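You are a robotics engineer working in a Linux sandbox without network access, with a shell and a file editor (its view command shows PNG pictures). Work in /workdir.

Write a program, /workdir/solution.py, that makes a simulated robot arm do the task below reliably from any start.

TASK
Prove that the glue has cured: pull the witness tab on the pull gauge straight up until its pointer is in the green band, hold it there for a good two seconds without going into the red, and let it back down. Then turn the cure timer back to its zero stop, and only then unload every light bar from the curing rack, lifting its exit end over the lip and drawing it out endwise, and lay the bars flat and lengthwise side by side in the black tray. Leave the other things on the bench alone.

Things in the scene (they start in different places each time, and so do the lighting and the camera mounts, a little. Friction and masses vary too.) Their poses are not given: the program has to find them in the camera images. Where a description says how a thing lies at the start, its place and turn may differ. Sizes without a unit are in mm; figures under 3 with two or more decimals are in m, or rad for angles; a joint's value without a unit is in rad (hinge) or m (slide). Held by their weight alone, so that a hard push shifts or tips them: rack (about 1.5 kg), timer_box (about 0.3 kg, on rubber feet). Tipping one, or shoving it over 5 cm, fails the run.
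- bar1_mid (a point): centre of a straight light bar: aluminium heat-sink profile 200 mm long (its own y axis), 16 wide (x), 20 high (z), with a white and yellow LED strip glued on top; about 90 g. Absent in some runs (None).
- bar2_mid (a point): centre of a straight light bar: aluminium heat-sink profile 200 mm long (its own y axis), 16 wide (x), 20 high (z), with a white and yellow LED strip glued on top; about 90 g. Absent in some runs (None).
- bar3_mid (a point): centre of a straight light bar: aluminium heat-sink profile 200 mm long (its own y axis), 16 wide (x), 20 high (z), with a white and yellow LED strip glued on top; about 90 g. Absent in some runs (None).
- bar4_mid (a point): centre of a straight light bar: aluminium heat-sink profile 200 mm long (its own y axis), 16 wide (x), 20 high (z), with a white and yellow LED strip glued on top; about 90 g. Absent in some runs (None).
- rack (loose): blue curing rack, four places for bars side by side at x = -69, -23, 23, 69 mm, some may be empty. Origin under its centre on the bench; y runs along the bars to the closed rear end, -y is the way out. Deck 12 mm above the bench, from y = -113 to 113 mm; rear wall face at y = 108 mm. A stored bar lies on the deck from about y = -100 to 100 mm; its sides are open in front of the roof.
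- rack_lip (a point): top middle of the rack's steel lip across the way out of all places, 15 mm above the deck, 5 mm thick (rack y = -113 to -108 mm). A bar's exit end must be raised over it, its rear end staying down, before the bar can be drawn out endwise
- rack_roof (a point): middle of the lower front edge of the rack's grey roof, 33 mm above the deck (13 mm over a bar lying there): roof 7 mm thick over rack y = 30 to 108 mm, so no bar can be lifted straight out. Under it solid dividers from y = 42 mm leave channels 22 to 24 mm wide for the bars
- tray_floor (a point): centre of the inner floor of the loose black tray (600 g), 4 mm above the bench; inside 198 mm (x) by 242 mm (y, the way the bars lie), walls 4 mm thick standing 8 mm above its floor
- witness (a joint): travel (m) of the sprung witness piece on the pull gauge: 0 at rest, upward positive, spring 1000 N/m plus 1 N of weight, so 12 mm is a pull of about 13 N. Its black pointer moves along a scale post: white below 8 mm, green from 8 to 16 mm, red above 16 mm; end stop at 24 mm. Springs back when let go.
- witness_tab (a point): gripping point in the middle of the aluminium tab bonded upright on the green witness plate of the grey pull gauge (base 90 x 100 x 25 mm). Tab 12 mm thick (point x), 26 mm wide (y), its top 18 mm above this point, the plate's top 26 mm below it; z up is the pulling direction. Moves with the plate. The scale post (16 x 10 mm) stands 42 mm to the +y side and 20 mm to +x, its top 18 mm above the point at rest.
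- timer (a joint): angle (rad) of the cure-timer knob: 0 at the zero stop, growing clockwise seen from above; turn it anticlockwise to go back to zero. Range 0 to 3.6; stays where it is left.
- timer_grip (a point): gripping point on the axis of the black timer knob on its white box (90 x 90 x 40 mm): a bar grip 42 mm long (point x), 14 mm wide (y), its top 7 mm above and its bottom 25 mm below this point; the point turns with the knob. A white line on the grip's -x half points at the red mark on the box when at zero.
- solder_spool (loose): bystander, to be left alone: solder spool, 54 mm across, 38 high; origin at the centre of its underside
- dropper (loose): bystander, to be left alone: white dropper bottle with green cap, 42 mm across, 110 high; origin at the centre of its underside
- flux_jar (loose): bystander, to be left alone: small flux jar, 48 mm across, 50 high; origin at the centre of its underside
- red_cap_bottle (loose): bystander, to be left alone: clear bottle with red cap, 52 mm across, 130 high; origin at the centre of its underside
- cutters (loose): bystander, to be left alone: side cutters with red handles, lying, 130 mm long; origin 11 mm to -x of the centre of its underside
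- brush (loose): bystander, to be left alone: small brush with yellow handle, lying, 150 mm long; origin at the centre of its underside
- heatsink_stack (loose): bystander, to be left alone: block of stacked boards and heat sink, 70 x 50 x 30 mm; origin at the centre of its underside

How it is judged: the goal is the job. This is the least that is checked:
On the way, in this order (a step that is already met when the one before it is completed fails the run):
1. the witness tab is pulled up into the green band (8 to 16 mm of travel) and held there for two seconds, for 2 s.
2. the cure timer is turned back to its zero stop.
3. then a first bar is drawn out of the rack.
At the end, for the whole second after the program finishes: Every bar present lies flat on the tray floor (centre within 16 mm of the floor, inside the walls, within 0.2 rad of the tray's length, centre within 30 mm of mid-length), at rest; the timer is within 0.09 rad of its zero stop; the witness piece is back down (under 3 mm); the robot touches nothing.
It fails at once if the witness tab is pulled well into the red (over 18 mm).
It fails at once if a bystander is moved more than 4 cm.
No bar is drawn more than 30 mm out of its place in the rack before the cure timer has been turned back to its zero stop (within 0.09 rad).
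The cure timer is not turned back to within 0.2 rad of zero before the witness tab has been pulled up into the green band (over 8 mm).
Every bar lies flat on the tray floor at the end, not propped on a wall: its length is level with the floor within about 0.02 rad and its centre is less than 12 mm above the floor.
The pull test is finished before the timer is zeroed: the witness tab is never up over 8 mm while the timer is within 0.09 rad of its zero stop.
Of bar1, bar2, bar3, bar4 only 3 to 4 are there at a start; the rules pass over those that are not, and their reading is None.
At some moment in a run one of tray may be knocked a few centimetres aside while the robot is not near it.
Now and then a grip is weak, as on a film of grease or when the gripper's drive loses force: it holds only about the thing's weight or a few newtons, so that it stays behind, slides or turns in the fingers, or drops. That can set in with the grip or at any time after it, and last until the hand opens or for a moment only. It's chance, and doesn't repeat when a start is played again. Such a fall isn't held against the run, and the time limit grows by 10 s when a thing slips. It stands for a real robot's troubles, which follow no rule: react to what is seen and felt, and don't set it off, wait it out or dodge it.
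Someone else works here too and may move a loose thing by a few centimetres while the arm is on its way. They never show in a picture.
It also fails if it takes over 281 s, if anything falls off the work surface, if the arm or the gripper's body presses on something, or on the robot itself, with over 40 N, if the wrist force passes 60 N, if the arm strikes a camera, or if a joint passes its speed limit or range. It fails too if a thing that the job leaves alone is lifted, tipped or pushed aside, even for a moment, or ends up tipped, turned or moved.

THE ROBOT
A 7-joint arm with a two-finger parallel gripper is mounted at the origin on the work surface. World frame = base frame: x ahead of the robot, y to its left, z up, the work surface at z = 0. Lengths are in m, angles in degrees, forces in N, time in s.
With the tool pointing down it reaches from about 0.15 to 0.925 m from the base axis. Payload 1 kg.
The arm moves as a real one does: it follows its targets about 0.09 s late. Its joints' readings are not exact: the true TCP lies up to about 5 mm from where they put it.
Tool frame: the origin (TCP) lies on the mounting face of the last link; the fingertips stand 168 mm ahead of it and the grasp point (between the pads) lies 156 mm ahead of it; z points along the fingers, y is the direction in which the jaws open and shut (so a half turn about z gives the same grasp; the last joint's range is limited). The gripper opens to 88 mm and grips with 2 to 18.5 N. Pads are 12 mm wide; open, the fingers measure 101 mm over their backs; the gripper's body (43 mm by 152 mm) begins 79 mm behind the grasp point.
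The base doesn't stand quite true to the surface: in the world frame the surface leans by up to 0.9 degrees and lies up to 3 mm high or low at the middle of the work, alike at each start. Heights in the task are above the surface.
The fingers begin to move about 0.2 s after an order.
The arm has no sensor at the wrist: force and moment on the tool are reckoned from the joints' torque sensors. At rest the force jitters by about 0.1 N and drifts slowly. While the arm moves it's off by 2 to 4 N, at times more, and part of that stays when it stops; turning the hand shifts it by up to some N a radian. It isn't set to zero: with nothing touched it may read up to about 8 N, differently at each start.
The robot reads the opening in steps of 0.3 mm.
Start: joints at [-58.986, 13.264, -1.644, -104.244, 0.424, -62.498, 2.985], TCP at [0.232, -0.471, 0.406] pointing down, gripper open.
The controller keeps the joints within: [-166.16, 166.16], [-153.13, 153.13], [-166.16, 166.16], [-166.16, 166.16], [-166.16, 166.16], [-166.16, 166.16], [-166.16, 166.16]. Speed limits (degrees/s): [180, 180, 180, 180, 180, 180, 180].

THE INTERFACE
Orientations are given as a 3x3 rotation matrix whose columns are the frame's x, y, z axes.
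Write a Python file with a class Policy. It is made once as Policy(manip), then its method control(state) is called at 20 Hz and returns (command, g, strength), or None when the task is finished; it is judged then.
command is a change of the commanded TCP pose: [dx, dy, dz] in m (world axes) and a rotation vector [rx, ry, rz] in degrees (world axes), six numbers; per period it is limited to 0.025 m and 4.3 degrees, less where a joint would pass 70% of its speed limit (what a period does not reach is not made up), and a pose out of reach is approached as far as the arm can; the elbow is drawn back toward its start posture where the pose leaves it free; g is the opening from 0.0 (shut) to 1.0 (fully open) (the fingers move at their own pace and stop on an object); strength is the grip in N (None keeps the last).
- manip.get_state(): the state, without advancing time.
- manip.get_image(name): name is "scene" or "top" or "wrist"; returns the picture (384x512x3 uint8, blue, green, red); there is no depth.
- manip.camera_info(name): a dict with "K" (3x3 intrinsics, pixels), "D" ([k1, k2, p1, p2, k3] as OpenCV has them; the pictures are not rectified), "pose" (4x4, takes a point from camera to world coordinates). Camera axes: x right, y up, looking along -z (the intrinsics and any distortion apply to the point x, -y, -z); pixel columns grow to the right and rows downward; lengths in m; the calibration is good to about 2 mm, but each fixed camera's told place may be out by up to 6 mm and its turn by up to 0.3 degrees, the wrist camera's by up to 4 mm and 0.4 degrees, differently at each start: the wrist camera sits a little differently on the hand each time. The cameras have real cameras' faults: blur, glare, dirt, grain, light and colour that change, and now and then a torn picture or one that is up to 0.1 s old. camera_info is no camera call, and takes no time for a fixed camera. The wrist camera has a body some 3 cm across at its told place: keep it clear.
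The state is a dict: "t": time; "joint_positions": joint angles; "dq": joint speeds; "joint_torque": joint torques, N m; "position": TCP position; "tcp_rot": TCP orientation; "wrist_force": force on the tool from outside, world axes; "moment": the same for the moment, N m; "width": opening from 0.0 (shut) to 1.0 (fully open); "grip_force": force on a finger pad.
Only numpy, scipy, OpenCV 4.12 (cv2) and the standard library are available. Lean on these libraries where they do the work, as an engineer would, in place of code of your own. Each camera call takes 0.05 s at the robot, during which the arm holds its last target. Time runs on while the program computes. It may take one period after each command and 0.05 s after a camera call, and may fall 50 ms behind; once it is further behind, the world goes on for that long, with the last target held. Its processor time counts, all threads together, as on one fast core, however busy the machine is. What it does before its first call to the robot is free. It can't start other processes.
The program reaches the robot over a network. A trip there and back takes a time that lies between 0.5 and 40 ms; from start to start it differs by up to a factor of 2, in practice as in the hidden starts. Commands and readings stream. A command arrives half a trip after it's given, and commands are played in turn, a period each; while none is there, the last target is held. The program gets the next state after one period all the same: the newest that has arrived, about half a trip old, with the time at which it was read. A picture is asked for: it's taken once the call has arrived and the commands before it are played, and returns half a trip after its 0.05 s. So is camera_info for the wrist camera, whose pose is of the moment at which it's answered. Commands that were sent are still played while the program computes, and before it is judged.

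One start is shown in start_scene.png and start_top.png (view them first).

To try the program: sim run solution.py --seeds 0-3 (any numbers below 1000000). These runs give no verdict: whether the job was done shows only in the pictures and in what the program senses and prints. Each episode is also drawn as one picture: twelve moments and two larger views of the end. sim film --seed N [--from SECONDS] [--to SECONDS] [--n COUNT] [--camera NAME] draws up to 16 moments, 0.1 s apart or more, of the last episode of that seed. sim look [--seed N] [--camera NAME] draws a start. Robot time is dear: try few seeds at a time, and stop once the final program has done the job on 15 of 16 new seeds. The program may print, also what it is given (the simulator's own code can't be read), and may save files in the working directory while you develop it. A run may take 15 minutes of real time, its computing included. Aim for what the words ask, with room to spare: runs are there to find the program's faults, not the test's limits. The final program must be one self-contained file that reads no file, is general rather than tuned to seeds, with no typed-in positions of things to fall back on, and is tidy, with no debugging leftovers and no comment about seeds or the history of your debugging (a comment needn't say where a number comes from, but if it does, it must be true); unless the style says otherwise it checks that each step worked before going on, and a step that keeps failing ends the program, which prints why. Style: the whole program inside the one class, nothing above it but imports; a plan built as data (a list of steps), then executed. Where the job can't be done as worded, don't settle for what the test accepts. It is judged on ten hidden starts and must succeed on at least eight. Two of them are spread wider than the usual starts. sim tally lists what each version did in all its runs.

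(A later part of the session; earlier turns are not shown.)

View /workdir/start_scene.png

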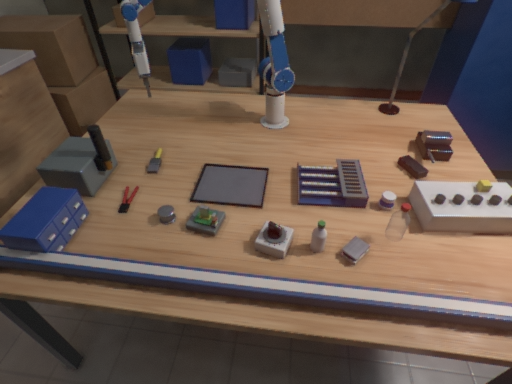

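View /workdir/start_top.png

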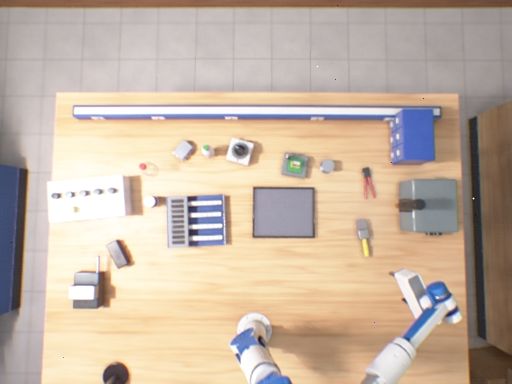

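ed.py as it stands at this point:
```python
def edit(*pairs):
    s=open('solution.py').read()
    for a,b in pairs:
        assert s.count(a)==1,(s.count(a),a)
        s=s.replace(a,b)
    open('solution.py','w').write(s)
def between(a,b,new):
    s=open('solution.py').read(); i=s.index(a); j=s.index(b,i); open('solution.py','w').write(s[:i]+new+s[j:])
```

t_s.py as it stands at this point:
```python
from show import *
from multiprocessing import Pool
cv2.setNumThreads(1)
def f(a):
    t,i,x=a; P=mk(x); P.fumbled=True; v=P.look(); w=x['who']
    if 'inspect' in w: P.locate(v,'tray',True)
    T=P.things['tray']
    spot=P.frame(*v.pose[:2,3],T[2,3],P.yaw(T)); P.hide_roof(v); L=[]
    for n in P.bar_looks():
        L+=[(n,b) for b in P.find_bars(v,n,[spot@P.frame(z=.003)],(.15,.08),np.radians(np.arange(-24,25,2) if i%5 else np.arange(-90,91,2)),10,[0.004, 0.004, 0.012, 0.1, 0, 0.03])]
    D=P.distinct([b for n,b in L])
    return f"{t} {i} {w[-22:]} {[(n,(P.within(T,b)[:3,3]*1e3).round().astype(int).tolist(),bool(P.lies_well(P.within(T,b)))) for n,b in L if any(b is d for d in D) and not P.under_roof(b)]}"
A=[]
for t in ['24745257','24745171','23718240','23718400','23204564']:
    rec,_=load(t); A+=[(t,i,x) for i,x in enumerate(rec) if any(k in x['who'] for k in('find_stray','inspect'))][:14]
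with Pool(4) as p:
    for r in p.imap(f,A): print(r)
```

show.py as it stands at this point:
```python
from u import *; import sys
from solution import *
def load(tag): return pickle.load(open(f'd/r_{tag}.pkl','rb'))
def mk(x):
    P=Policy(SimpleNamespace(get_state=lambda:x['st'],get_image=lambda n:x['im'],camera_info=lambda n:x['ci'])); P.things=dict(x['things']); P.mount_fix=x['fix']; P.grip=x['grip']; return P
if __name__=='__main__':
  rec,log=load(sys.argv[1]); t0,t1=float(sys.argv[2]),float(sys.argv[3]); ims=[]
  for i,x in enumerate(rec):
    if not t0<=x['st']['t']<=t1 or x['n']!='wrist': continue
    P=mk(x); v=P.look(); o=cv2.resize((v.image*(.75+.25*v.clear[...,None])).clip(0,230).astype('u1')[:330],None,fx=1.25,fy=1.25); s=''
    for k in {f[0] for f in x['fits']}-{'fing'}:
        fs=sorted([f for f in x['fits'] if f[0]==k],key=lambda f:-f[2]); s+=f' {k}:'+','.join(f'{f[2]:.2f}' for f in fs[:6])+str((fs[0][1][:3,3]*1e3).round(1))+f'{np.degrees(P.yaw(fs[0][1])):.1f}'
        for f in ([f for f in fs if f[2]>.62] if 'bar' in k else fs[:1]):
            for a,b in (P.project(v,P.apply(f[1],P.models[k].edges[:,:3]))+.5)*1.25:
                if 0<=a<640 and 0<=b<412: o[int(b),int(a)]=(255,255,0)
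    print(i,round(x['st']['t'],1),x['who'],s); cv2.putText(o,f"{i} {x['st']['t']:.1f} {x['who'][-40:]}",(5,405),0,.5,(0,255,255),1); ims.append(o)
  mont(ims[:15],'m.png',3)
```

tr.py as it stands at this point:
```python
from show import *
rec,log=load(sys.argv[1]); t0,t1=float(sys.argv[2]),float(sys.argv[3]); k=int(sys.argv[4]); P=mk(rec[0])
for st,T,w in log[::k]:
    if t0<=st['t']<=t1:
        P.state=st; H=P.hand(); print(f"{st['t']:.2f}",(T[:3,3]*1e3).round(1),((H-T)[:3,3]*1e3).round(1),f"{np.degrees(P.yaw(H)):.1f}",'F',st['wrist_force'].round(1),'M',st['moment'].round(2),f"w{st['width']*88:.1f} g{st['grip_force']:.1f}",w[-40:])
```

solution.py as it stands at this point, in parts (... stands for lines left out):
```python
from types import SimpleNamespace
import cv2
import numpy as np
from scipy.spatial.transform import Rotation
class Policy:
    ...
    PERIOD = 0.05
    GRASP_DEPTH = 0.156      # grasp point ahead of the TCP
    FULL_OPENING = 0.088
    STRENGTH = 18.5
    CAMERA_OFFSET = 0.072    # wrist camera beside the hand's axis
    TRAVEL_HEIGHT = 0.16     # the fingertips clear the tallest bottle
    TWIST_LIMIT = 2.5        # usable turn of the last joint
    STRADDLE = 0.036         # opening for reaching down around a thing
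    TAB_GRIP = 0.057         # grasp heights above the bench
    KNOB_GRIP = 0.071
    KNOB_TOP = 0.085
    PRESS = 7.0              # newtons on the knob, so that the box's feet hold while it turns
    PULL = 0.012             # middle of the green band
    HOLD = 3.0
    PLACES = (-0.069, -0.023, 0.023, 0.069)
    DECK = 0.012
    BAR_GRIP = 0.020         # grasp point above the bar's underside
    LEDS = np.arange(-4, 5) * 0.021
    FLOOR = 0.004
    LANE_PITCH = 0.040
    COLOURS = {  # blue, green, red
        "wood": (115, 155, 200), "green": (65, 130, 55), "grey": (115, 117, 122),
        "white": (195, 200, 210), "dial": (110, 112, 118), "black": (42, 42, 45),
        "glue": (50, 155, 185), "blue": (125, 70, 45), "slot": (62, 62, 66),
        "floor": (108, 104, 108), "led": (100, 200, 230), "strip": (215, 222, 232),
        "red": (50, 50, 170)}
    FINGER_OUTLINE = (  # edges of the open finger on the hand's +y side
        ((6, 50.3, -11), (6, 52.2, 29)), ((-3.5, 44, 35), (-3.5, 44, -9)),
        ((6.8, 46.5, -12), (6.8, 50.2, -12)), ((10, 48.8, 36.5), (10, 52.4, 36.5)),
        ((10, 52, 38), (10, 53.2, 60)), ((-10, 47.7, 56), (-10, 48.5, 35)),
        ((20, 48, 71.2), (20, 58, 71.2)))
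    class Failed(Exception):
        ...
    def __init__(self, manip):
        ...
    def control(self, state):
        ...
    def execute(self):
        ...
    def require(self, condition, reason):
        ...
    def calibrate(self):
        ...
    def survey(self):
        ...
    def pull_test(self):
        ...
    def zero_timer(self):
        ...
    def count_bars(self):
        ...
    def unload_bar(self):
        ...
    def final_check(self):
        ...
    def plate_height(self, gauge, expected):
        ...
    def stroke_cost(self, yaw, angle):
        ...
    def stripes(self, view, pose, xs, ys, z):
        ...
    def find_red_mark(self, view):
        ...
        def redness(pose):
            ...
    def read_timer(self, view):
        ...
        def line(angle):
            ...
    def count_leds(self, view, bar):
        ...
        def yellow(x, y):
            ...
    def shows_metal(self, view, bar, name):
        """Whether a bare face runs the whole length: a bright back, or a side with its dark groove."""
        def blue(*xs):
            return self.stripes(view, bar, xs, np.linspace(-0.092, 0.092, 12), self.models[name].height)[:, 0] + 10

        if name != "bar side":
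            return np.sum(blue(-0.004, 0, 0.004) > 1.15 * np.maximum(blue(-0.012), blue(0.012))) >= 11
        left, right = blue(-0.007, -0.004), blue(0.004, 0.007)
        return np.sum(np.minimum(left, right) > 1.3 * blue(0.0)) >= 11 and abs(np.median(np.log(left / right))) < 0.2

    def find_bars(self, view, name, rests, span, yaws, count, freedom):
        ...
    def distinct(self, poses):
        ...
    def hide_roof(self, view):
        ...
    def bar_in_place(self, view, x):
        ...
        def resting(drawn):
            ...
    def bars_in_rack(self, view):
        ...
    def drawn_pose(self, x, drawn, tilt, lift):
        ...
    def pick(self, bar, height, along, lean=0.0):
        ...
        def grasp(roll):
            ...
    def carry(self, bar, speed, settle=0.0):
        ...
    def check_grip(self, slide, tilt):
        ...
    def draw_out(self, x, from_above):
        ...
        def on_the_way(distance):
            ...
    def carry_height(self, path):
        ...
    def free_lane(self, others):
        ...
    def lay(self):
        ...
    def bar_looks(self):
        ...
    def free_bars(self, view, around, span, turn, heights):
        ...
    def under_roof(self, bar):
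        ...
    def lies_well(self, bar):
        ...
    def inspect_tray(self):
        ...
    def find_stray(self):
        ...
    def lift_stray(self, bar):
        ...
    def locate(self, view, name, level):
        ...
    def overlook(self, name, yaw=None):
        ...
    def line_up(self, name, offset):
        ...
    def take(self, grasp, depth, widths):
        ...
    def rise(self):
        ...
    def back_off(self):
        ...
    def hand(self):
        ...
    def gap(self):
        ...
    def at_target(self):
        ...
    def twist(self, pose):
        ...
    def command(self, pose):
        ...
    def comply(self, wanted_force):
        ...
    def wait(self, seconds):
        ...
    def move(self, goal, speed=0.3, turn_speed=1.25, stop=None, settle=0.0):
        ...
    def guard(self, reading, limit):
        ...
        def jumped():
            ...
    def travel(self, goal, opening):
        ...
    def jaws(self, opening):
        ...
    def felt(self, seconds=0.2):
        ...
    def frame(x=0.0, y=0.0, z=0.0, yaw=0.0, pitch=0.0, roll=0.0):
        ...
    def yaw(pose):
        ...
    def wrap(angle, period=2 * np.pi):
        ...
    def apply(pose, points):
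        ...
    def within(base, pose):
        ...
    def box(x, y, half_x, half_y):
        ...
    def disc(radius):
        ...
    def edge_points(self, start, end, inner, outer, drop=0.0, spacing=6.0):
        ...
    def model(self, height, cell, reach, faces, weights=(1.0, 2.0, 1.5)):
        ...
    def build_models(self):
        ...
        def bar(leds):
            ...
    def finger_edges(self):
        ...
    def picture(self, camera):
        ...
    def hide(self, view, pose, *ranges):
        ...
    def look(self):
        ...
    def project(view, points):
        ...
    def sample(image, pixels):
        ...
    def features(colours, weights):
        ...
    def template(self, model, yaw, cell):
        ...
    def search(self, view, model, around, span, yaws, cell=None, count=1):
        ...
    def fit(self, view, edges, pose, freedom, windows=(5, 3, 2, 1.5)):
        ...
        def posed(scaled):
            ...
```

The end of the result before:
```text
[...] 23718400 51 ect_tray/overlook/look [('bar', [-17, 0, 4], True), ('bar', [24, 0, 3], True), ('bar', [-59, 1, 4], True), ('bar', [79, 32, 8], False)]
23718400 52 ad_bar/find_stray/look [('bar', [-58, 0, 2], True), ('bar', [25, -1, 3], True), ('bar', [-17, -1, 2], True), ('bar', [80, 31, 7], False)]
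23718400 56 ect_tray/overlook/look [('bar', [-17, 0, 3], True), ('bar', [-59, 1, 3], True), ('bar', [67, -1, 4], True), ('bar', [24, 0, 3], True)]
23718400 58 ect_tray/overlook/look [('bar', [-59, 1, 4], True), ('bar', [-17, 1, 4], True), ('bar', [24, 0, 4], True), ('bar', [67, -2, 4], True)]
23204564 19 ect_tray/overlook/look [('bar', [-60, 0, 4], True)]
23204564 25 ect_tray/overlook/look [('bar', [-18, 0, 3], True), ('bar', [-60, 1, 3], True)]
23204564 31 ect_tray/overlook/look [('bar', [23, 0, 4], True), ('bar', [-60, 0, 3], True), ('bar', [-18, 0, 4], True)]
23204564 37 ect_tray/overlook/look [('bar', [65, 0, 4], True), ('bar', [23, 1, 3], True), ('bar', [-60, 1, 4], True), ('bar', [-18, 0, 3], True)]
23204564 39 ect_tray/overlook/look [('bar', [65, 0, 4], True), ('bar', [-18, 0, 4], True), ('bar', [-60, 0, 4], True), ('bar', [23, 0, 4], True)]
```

```bash
cd /workdir; python3 - <<'E'
from ed import *
edit(('''            return np.sum(blue(-0.004, 0, 0.004) > 1.15 * np.maximum(blue(-0.012), blue(0.012))) >= 11
''','''            back, ground = blue(-0.004, 0, 0.004), [blue(x) for x in np.linspace(-0.06, 0.06, 25)]
            return (np.sum(back > 1.15 * np.maximum(blue(-0.012), blue(0.012))) >= 11
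                    and np.median(back) > 1.3 * np.median(ground))
'''))
E
python3 t_s.py | grep back; python3 mkdev.py; time sim run dev.py --seeds 100-103
```

```text
24745257 43 ect_tray/overlook/look [('bar', [-60, 0, 3], True), ('bar side', [-19, -3, 2], True), ('bar back on floor', [54, 7, 12], True)]
24745257 44 ad_bar/find_stray/look [('bar', [-61, -1, 3], True), ('bar side', [-20, -4, 1], True), ('bar back on floor', [55, 7, 12], True)]
24745257 45 ad_bar/find_stray/look [('bar', [-61, -1, 3], True), ('bar side', [-20, -3, 2], True), ('bar back on floor', [54, 7, 12], True)]
24745257 50 ect_tray/overlook/look [('bar', [21, 1, 4], True), ('bar side', [-19, -2, 2], True), ('bar back on floor', [57, 5, 2], True)]
24745257 52 ect_tray/overlook/look [('bar', [22, 2, 3], True), ('bar side', [-19, -2, 1], True), ('bar back on floor', [56, 8, 12], True)]
24745257 53 ad_bar/find_stray/look [('bar', [21, 2, 4], True), ('bar side', [-19, -2, 1], True), ('bar back on floor', [57, 5, 1], True)]
24745257 54 ad_bar/find_stray/look [('bar', [22, 2, 3], True), ('bar side', [-19, -2, 1], True), ('bar back on floor', [57, 6, 1], True)]
seed 100: ran (99.89 s, 4.13 s of it while the program computed)
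  peaks (forces smoothed over 0.04 s; joint_speed as a share of its limit): {'wrist_N': 14.81, 'joint_speed': 0.4}; upsets: ['tray knocked at 19.3 s']
  printed:
    18.1 s: held the tab at 11.6 mm, 16.0 N.
    36.5 s: the timer reads -0.008 rad.
    98.3 s: done, 3 bars are in the tray.
    tag 25618538
seed 101: ran (102.87 s, 4.69 s of it while the program computed)
  peaks (forces smoothed over 0.04 s; joint_speed as a share of its limit): {'wrist_N': 14.99, 'joint_speed': 0.42}; upsets: ['tray knocked at 34.2 s']
  printed:
    18.3 s: held the tab at 11.7 mm, 15.0 N.
    35.4 s: the timer reads 0.002 rad.
    101.2 s: done, 3 bars are in the tray.
    tag 25618543
seed 102: ran (129.76 s, 6.61 s of it while the program computed)
  peaks (forces smoothed over 0.04 s; joint_speed as a share of its limit): {'wrist_N': 15.07, 'joint_speed': 0.35}; upsets: ['tray was moved 26 mm at 3.0 s', 'tray knocked at 58.9 s']
  printed:
    18.4 s: held the tab at 11.6 mm, 16.6 N.
    34.8 s: the timer reads -0.021 rad.
    104.7 s: unload bar 4, attempt 1: the bar dropped
    127.9 s: done, 4 bars are in the tray.
    tag 25618465
seed 103: ran (85.71 s, 2.57 s of it while the program computed)
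  peaks (forces smoothed over 0.04 s; joint_speed as a share of its limit): {'wrist_N': 14.55, 'joint_speed': 0.71}; upsets: ['tray was moved 18 mm at 2.9 s', 'tray knocked at 35.3 s']
  printed:
    17.5 s: held the tab at 11.3 mm, 15.8 N.
    35.2 s: the timer reads -0.012 rad.
    45.5 s: count the bars, attempt 1: the arm does not reach its goal
    58.1 s: count the bars, attempt 2: the arm does not reach its goal
    70.1 s: count the bars, attempt 3: the arm does not reach its goal
    84.3 s: count the bars, attempt 4: the arm does not reach its goal
    Giving up: 'count the bars' failed 4 times.
    tag 25618308
seed 100 drawn, picture: /workdir/pics/film_26_100.png
seed 101 drawn, picture: /workdir/pics/film_26_101.png
seed 102 drawn, picture: /workdir/pics/film_26_102.png
seed 103 drawn, picture: /workdir/pics/film_26_103.png
4 run

real	5m42.324s
user	0m0.054s
sys	0m0.016s
```

```bash
cd /workdir; python3 - <<'E'
from show import *
rec,log=load('25618308'); P=mk(rec[0])
for st,T,w in log[::10]:
    if 34<st['t']<48: P.state=st; print(round(st['t'],1),st['joint_positions'].round(0),(T[:3,3]*1e3).round(),((P.hand()-T)[:3,3]*1e3).round(),round(np.degrees(P.yaw(T))),w[-30:])
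print({k:((v[:3,3]*1e3).round(),round(np.degrees(P.yaw(v)))) for k,v in rec[2]['things'].items()})
cv2.imwrite('m.png',cv2.resize(rec[1]['im'],None,fx=2,fy=2))
E
python3 tr.py 25618465 101 105.5 3
```

View /workdir/m.png

```text
34.4 [ -1.  35.   8. -86.  -5. -59.  21.] [685.  28. 143.] [16. -3. -1.] -12 ero_timer/overlook/travel/move
34.9 [  2.  29.   6. -96.  -3. -56.  21.] [632.  39. 150.] [ 2. -0.  1.] -12 imer/overlook/travel/move/wait
35.6 [  3.  28.   5. -96.  -3. -56.  21.] [632.  39. 158.] [ 0. -0. -6.] -12 ount_bars/overlook/travel/move
36.1 [  4.  26.   2. -98.  -1. -56.  29.] [592.   6. 167.] [20. 15. -2.] -33 ount_bars/overlook/travel/move
36.6 [   6.   21.   -7. -105.    3.  -54.   55.] [526. -49. 178.] [20. 15. -2.] -67 ount_bars/overlook/travel/move
37.1 [   6.   16.  -13. -111.    5.  -53.   77.] [486. -82. 185.] [3. 2. 1.] -88 bars/overlook/travel/move/wait
37.8 [   4.   16.  -12. -111.    4.  -53.   78.] [473. -75. 190.] [11. -7. -4.] -87 ount_bars/overlook/travel/move
38.3 [   6.    8.  -10. -117.    2.  -55.   80.] [435. -54. 207.] [ 1. -1.  1.] -85 bars/overlook/travel/move/wait
39.0 [   5.    9.  -10. -117.    2.  -55.   80.] [451. -76. 206.] [-13.  17.   1.] -86 ount_bars/overlook/travel/move
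39.5 [  -6.   18.  -10. -105.    4.  -57.   70.] [ 535. -193.  201.] [-24.  32.   2.] -88 ount_bars/overlook/travel/move
40.0 [-17.  30.  -7. -87.   4. -63.  64.] [ 621. -313.  196.] [-25.  32.   1.] -91 ount_bars/overlook/travel/move
40.5 [-27.  44.  -3. -64.   2. -72.  63.] [ 708. -434.  190.] [-25.  32.   1.] -93 ount_bars/overlook/travel/move
41.0 [-33.  64.   4. -25.  -4. -91.  64.] [ 788. -545.  186.] [-19.  24.   2.] -96 ount_bars/overlook/travel/move
41.5 [ -36.   72.   34.   -8.  -33. -102.   64.] [ 799. -560.  185.] [-14.  15.  -5.] -96 bars/overlook/travel/move/wait
42.0 [ -36.   71.   36.   -9.  -34. -101.   65.] [ 799. -560.  185.] [-13.  16.  -2.] -96 ount_bars/overlook/travel/wait
42.5 [ -41.   72.   74.  -11.  -71. -105.   66.] [ 799. -560.  185.] [-10.  13.  -5.] -96 bars/overlook/travel/move/wait
43.0 [ -41.   72.   78.  -12.  -74. -105.   66.] [ 799. -560.  185.] [-12.  10.  -7.] -96 ount_bars/overlook/travel/wait
43.5 [ -41.   72.   78.  -12.  -74. -105.   66.] [ 791. -552.  179.] [-3.  2. -2.] -96 ount_bars/overlook/travel/move
44.0 [ -43.   74.   97.  -12.  -94. -107.   65.] [ 799. -560.  185.] [-10.   9.  -4.] -96 bars/overlook/travel/move/wait
44.5 [ -43.   74.   97.  -12.  -94. -107.   65.] [ 799. -560.  185.] [-11.   7.  -4.] -96 ount_bars/overlook/travel/wait
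45.0 [ -43.   74.  100.  -12.  -97. -107.   65.] [ 799. -560.  185.] [-10.   8.  -1.] -96 bars/overlook/travel/move/wait
45.5 [ -43.   74.  101.  -12.  -97. -107.   65.] [ 799. -560.  185.] [-10.   8.  -3.] -96 back_off/rise/move
46.0 [ -27.   73.   87.   19.  -92. -107.   49.] [ 752. -494.  188.] [ 13. -30.  -7.] -95 ount_bars/overlook/travel/move
46.5 [  -6.   78.   69.   56.  -88. -113.   29.] [ 665. -373.  193.] [ 15. -29.  -6.] -92 ount_bars/overlook/travel/move
47.0 [   8.   84.   60.   80.  -90. -121.   17.] [ 579. -252.  198.] [ 16. -29.  -6.] -90 ount_bars/overlook/travel/move
47.5 [  21.   87.   53.   97.  -98. -126.    8.] [ 492. -131.  204.] [ 16. -29.  -6.] -87 ount_bars/overlook/travel/move
48.0 [  34.   88.   50.  110. -108. -126.    4.] [436. -52. 207.] [-2. -3. -6.] -85 ount_bars/overlook/travel/move
{'rack': (array([ 796., -592.,    0.]), -6), 'tray': (array([ 488., -144.,    0.]), 2), 'gauge': (array([ 680., -200.,    0.]), 15), 'timer': (array([700.,  36.,   0.]), -15)}
101.07 [430.9 230.4  86.6] [-0.7 -1.1  5.5] -91.8 F [ 3.  -1.4  0.7] M [-0.05 -0.05  0.07] w36.0 g0.0 unload_bar/draw_out/pick/take/move
101.22 [431.5 231.3  70.6] [-0.5 -1.4 15.8] -91.8 F [ 2.5 -3.1  0.6] M [-0.05 -0.05  0.05] w36.0 g0.0 unload_bar/draw_out/pick/take/move
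101.37 [431.9 231.8  60. ] [-0.2 -1.1  9.7] -91.8 F [ 2.4 -2.   1.7] M [-0.09 -0.08  0.05] w36.0 g0.0 unload_bar/draw_out/pick/take/move
101.52 [431.9 231.8  60. ] [ 0.  -1.  -0.5] -91.8 F [ 2.6 -2.9  1.1] M [-0.08 -0.09  0.03] w36.0 g0.0 unload_bar/draw_out/pick/take/move/wait
101.67 [431.7 231.8  56.9] [ 0.  -0.4  2.4] -91.7 F [ 2.9 -3.4  1.2] M [-0.08 -0.08  0.05] w36.0 g0.0 unload_bar/draw_out/pick/take/move
101.82 [431.4 231.8  53.2] [1.3 0.2 4.8] -91.7 F [ 3.3 -3.5  1.5] M [-0.11 -0.08  0.07] w36.0 g0.0 unload_bar/draw_out/pick/take/move
101.97 [431.1 231.8  49.5] [1.3 0.1 4.5] -91.7 F [ 2.7 -2.2  2. ] M [-0.08 -0.09  0.04] w36.0 g0.0 unload_bar/draw_out/pick/take/move
102.12 [430.8 231.8  45.8] [ 0.7 -0.2  4. ] -91.7 F [ 3.4 -3.   1.5] M [-0.09 -0.1   0.08] w36.0 g0.0 unload_bar/draw_out/pick/take/move
102.27 [430.5 231.8  42.1] [ 0.5 -0.3  3.9] -91.7 F [ 3.  -2.5  2.1] M [-0.11 -0.09  0.05] w36.0 g0.0 unload_bar/draw_out/pick/take/move
102.42 [430.2 231.8  38.4] [ 0.4 -0.4  3.8] -91.7 F [ 3.  -2.1  2.4] M [-0.1  -0.1   0.05] w36.0 g0.0 unload_bar/draw_out/pick/take/move
102.57 [429.9 231.9  34.7] [ 0.4 -0.4  3.8] -91.7 F [ 3.5 -2.2  1.8] M [-0.1  -0.1   0.09] w36.0 g0.0 unload_bar/draw_out/pick/take/move
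102.72 [429.9 231.9  34.1] [ 0.  -0.5  0.9] -91.7 F [ 3.9 -2.6  0.9] M [-0.07 -0.1   0.07] w36.0 g0.0 unload_bar/draw_out/pick/take/wait
102.87 [429.9 231.9  34.1] [-0.1 -0.6  0.2] -91.7 F [ 4.  -2.5  1.1] M [-0.08 -0.11  0.09] w36.0 g0.0 unload_bar/draw_out/pick/take/wait
103.02 [429.9 231.9  34.1] [-0.2 -0.7  0.3] -91.7 F [ 3.8 -2.4  1.1] M [-0.06 -0.1   0.09] w36.0 g0.0 unload_bar/draw_out/pick/take/felt
103.17 [429.9 231.9  34.1] [-0.3 -0.7  0.3] -91.7 F [ 4.1 -2.3  1.1] M [-0.06 -0.12  0.08] w36.0 g0.0 unload_bar/draw_out/pick/take/jaws/wait
103.32 [429.9 231.9  34.1] [-0.5 -0.8  0.1] -91.7 F [ 3.7 -1.9  0.8] M [-0.05 -0.1   0.08] w32.8 g0.0 unload_bar/draw_out/pick/take/jaws/wait
103.47 [429.9 231.9  34.1] [-0.2 -0.7  0.2] -91.7 F [ 3.4 -1.7 -0.5] M [-0.03 -0.1   0.08] w16.0 g18.2 unload_bar/draw_out/pick/take/jaws/wait
103.62 [429.8 232.   34.5] [-0.1 -0.7 -0.2] -91.7 F [ 3.5 -2.4 -0. ] M [-0.05 -0.07  0.09] w15.8 g13.8 unload_bar/draw_out/carry/move
103.77 [429.8 232.6  37.3] [ 0.1 -1.4 -2.5] -91.8 F [ 3.8 -2.5  0. ] M [-0.05 -0.08  0.08] w16.0 g2.5 unload_bar/draw_out/carry/move
103.92 [429.7 233.2  40. ] [-0.1 -1.4 -3.2] -91.8 F [ 3.1 -2.9 -0.7] M [-0.05 -0.1   0.04] w16.0 g2.5 unload_bar/draw_out/carry/move
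104.07 [429.6 233.8  42.8] [-0.2 -1.  -2.7] -91.7 F [ 2.6 -1.8 -1.2] M [ 0.01 -0.05  0.06] w16.0 g2.5 unload_bar/draw_out/carry/move
104.22 [429.6 234.5  45.5] [-0.1 -0.9 -2.3] -91.8 F [ 2.7 -2.8 -1. ] M [ 0.02 -0.04  0.07] w15.8 g2.5 unload_bar/draw_out/carry/move
104.37 [429.5 235.   47.8] [ 0.1 -0.8 -1.7] -91.8 F [ 2.4 -3.  -1.9] M [0.05 0.02 0.05] w13.7 g2.2 unload_bar/draw_out/carry/move
104.52 [429.5 235.   47.8] [0.4 0.3 0.8] -91.8 F [ 2.6 -3.8 -2. ] M [ 0.02 -0.03  0.03] w0.5 g0.0 unload_bar/draw_out/carry/move/wait
104.67 [429.5 235.   49.6] [ 0.4  0.3 -0.9] -91.8 F [ 3.1 -4.  -2.1] M [ 0.05 -0.04  0.05] w0.5 g0.0 back_off/rise/move
104.82 [429.5 235.   66.2] [ -0.8  -0.7 -15.7] -91.8 F [ 3.  -3.3 -2.4] M [ 0.05 -0.02  0.07] w0.5 g0.0 back_off/rise/move
104.97 [429.5 235.   93.9] [ -0.9  -1.3 -25.8] -91.8 F [ 3.2 -1.3 -2.3] M [ 0.1  -0.05  0.08] w0.5 g0.0 back_off/rise/move
105.12 [429.5 235.  121.6] [  0.2  -1.4 -25.3] -91.9 F [ 2.3 -1.8 -2. ] M [ 0.07 -0.03  0.06] w0.5 g0.0 back_off/rise/move
105.27 [429.5 235.  138.2] [  0.5  -1.3 -14.6] -91.9 F [ 2.9 -1.8 -2.6] M [ 0.08 -0.03  0.05] w0.5 g0.0 back_off/rise/move
105.42 [432.1 236.6 144.2] [-1.7 -2.5 -4.8] -91.9 F [ 3.4 -2.6 -1.7] M [ 0.06 -0.05  0.08] w0.5 g0.0 unload_bar/overlook/travel/move
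```

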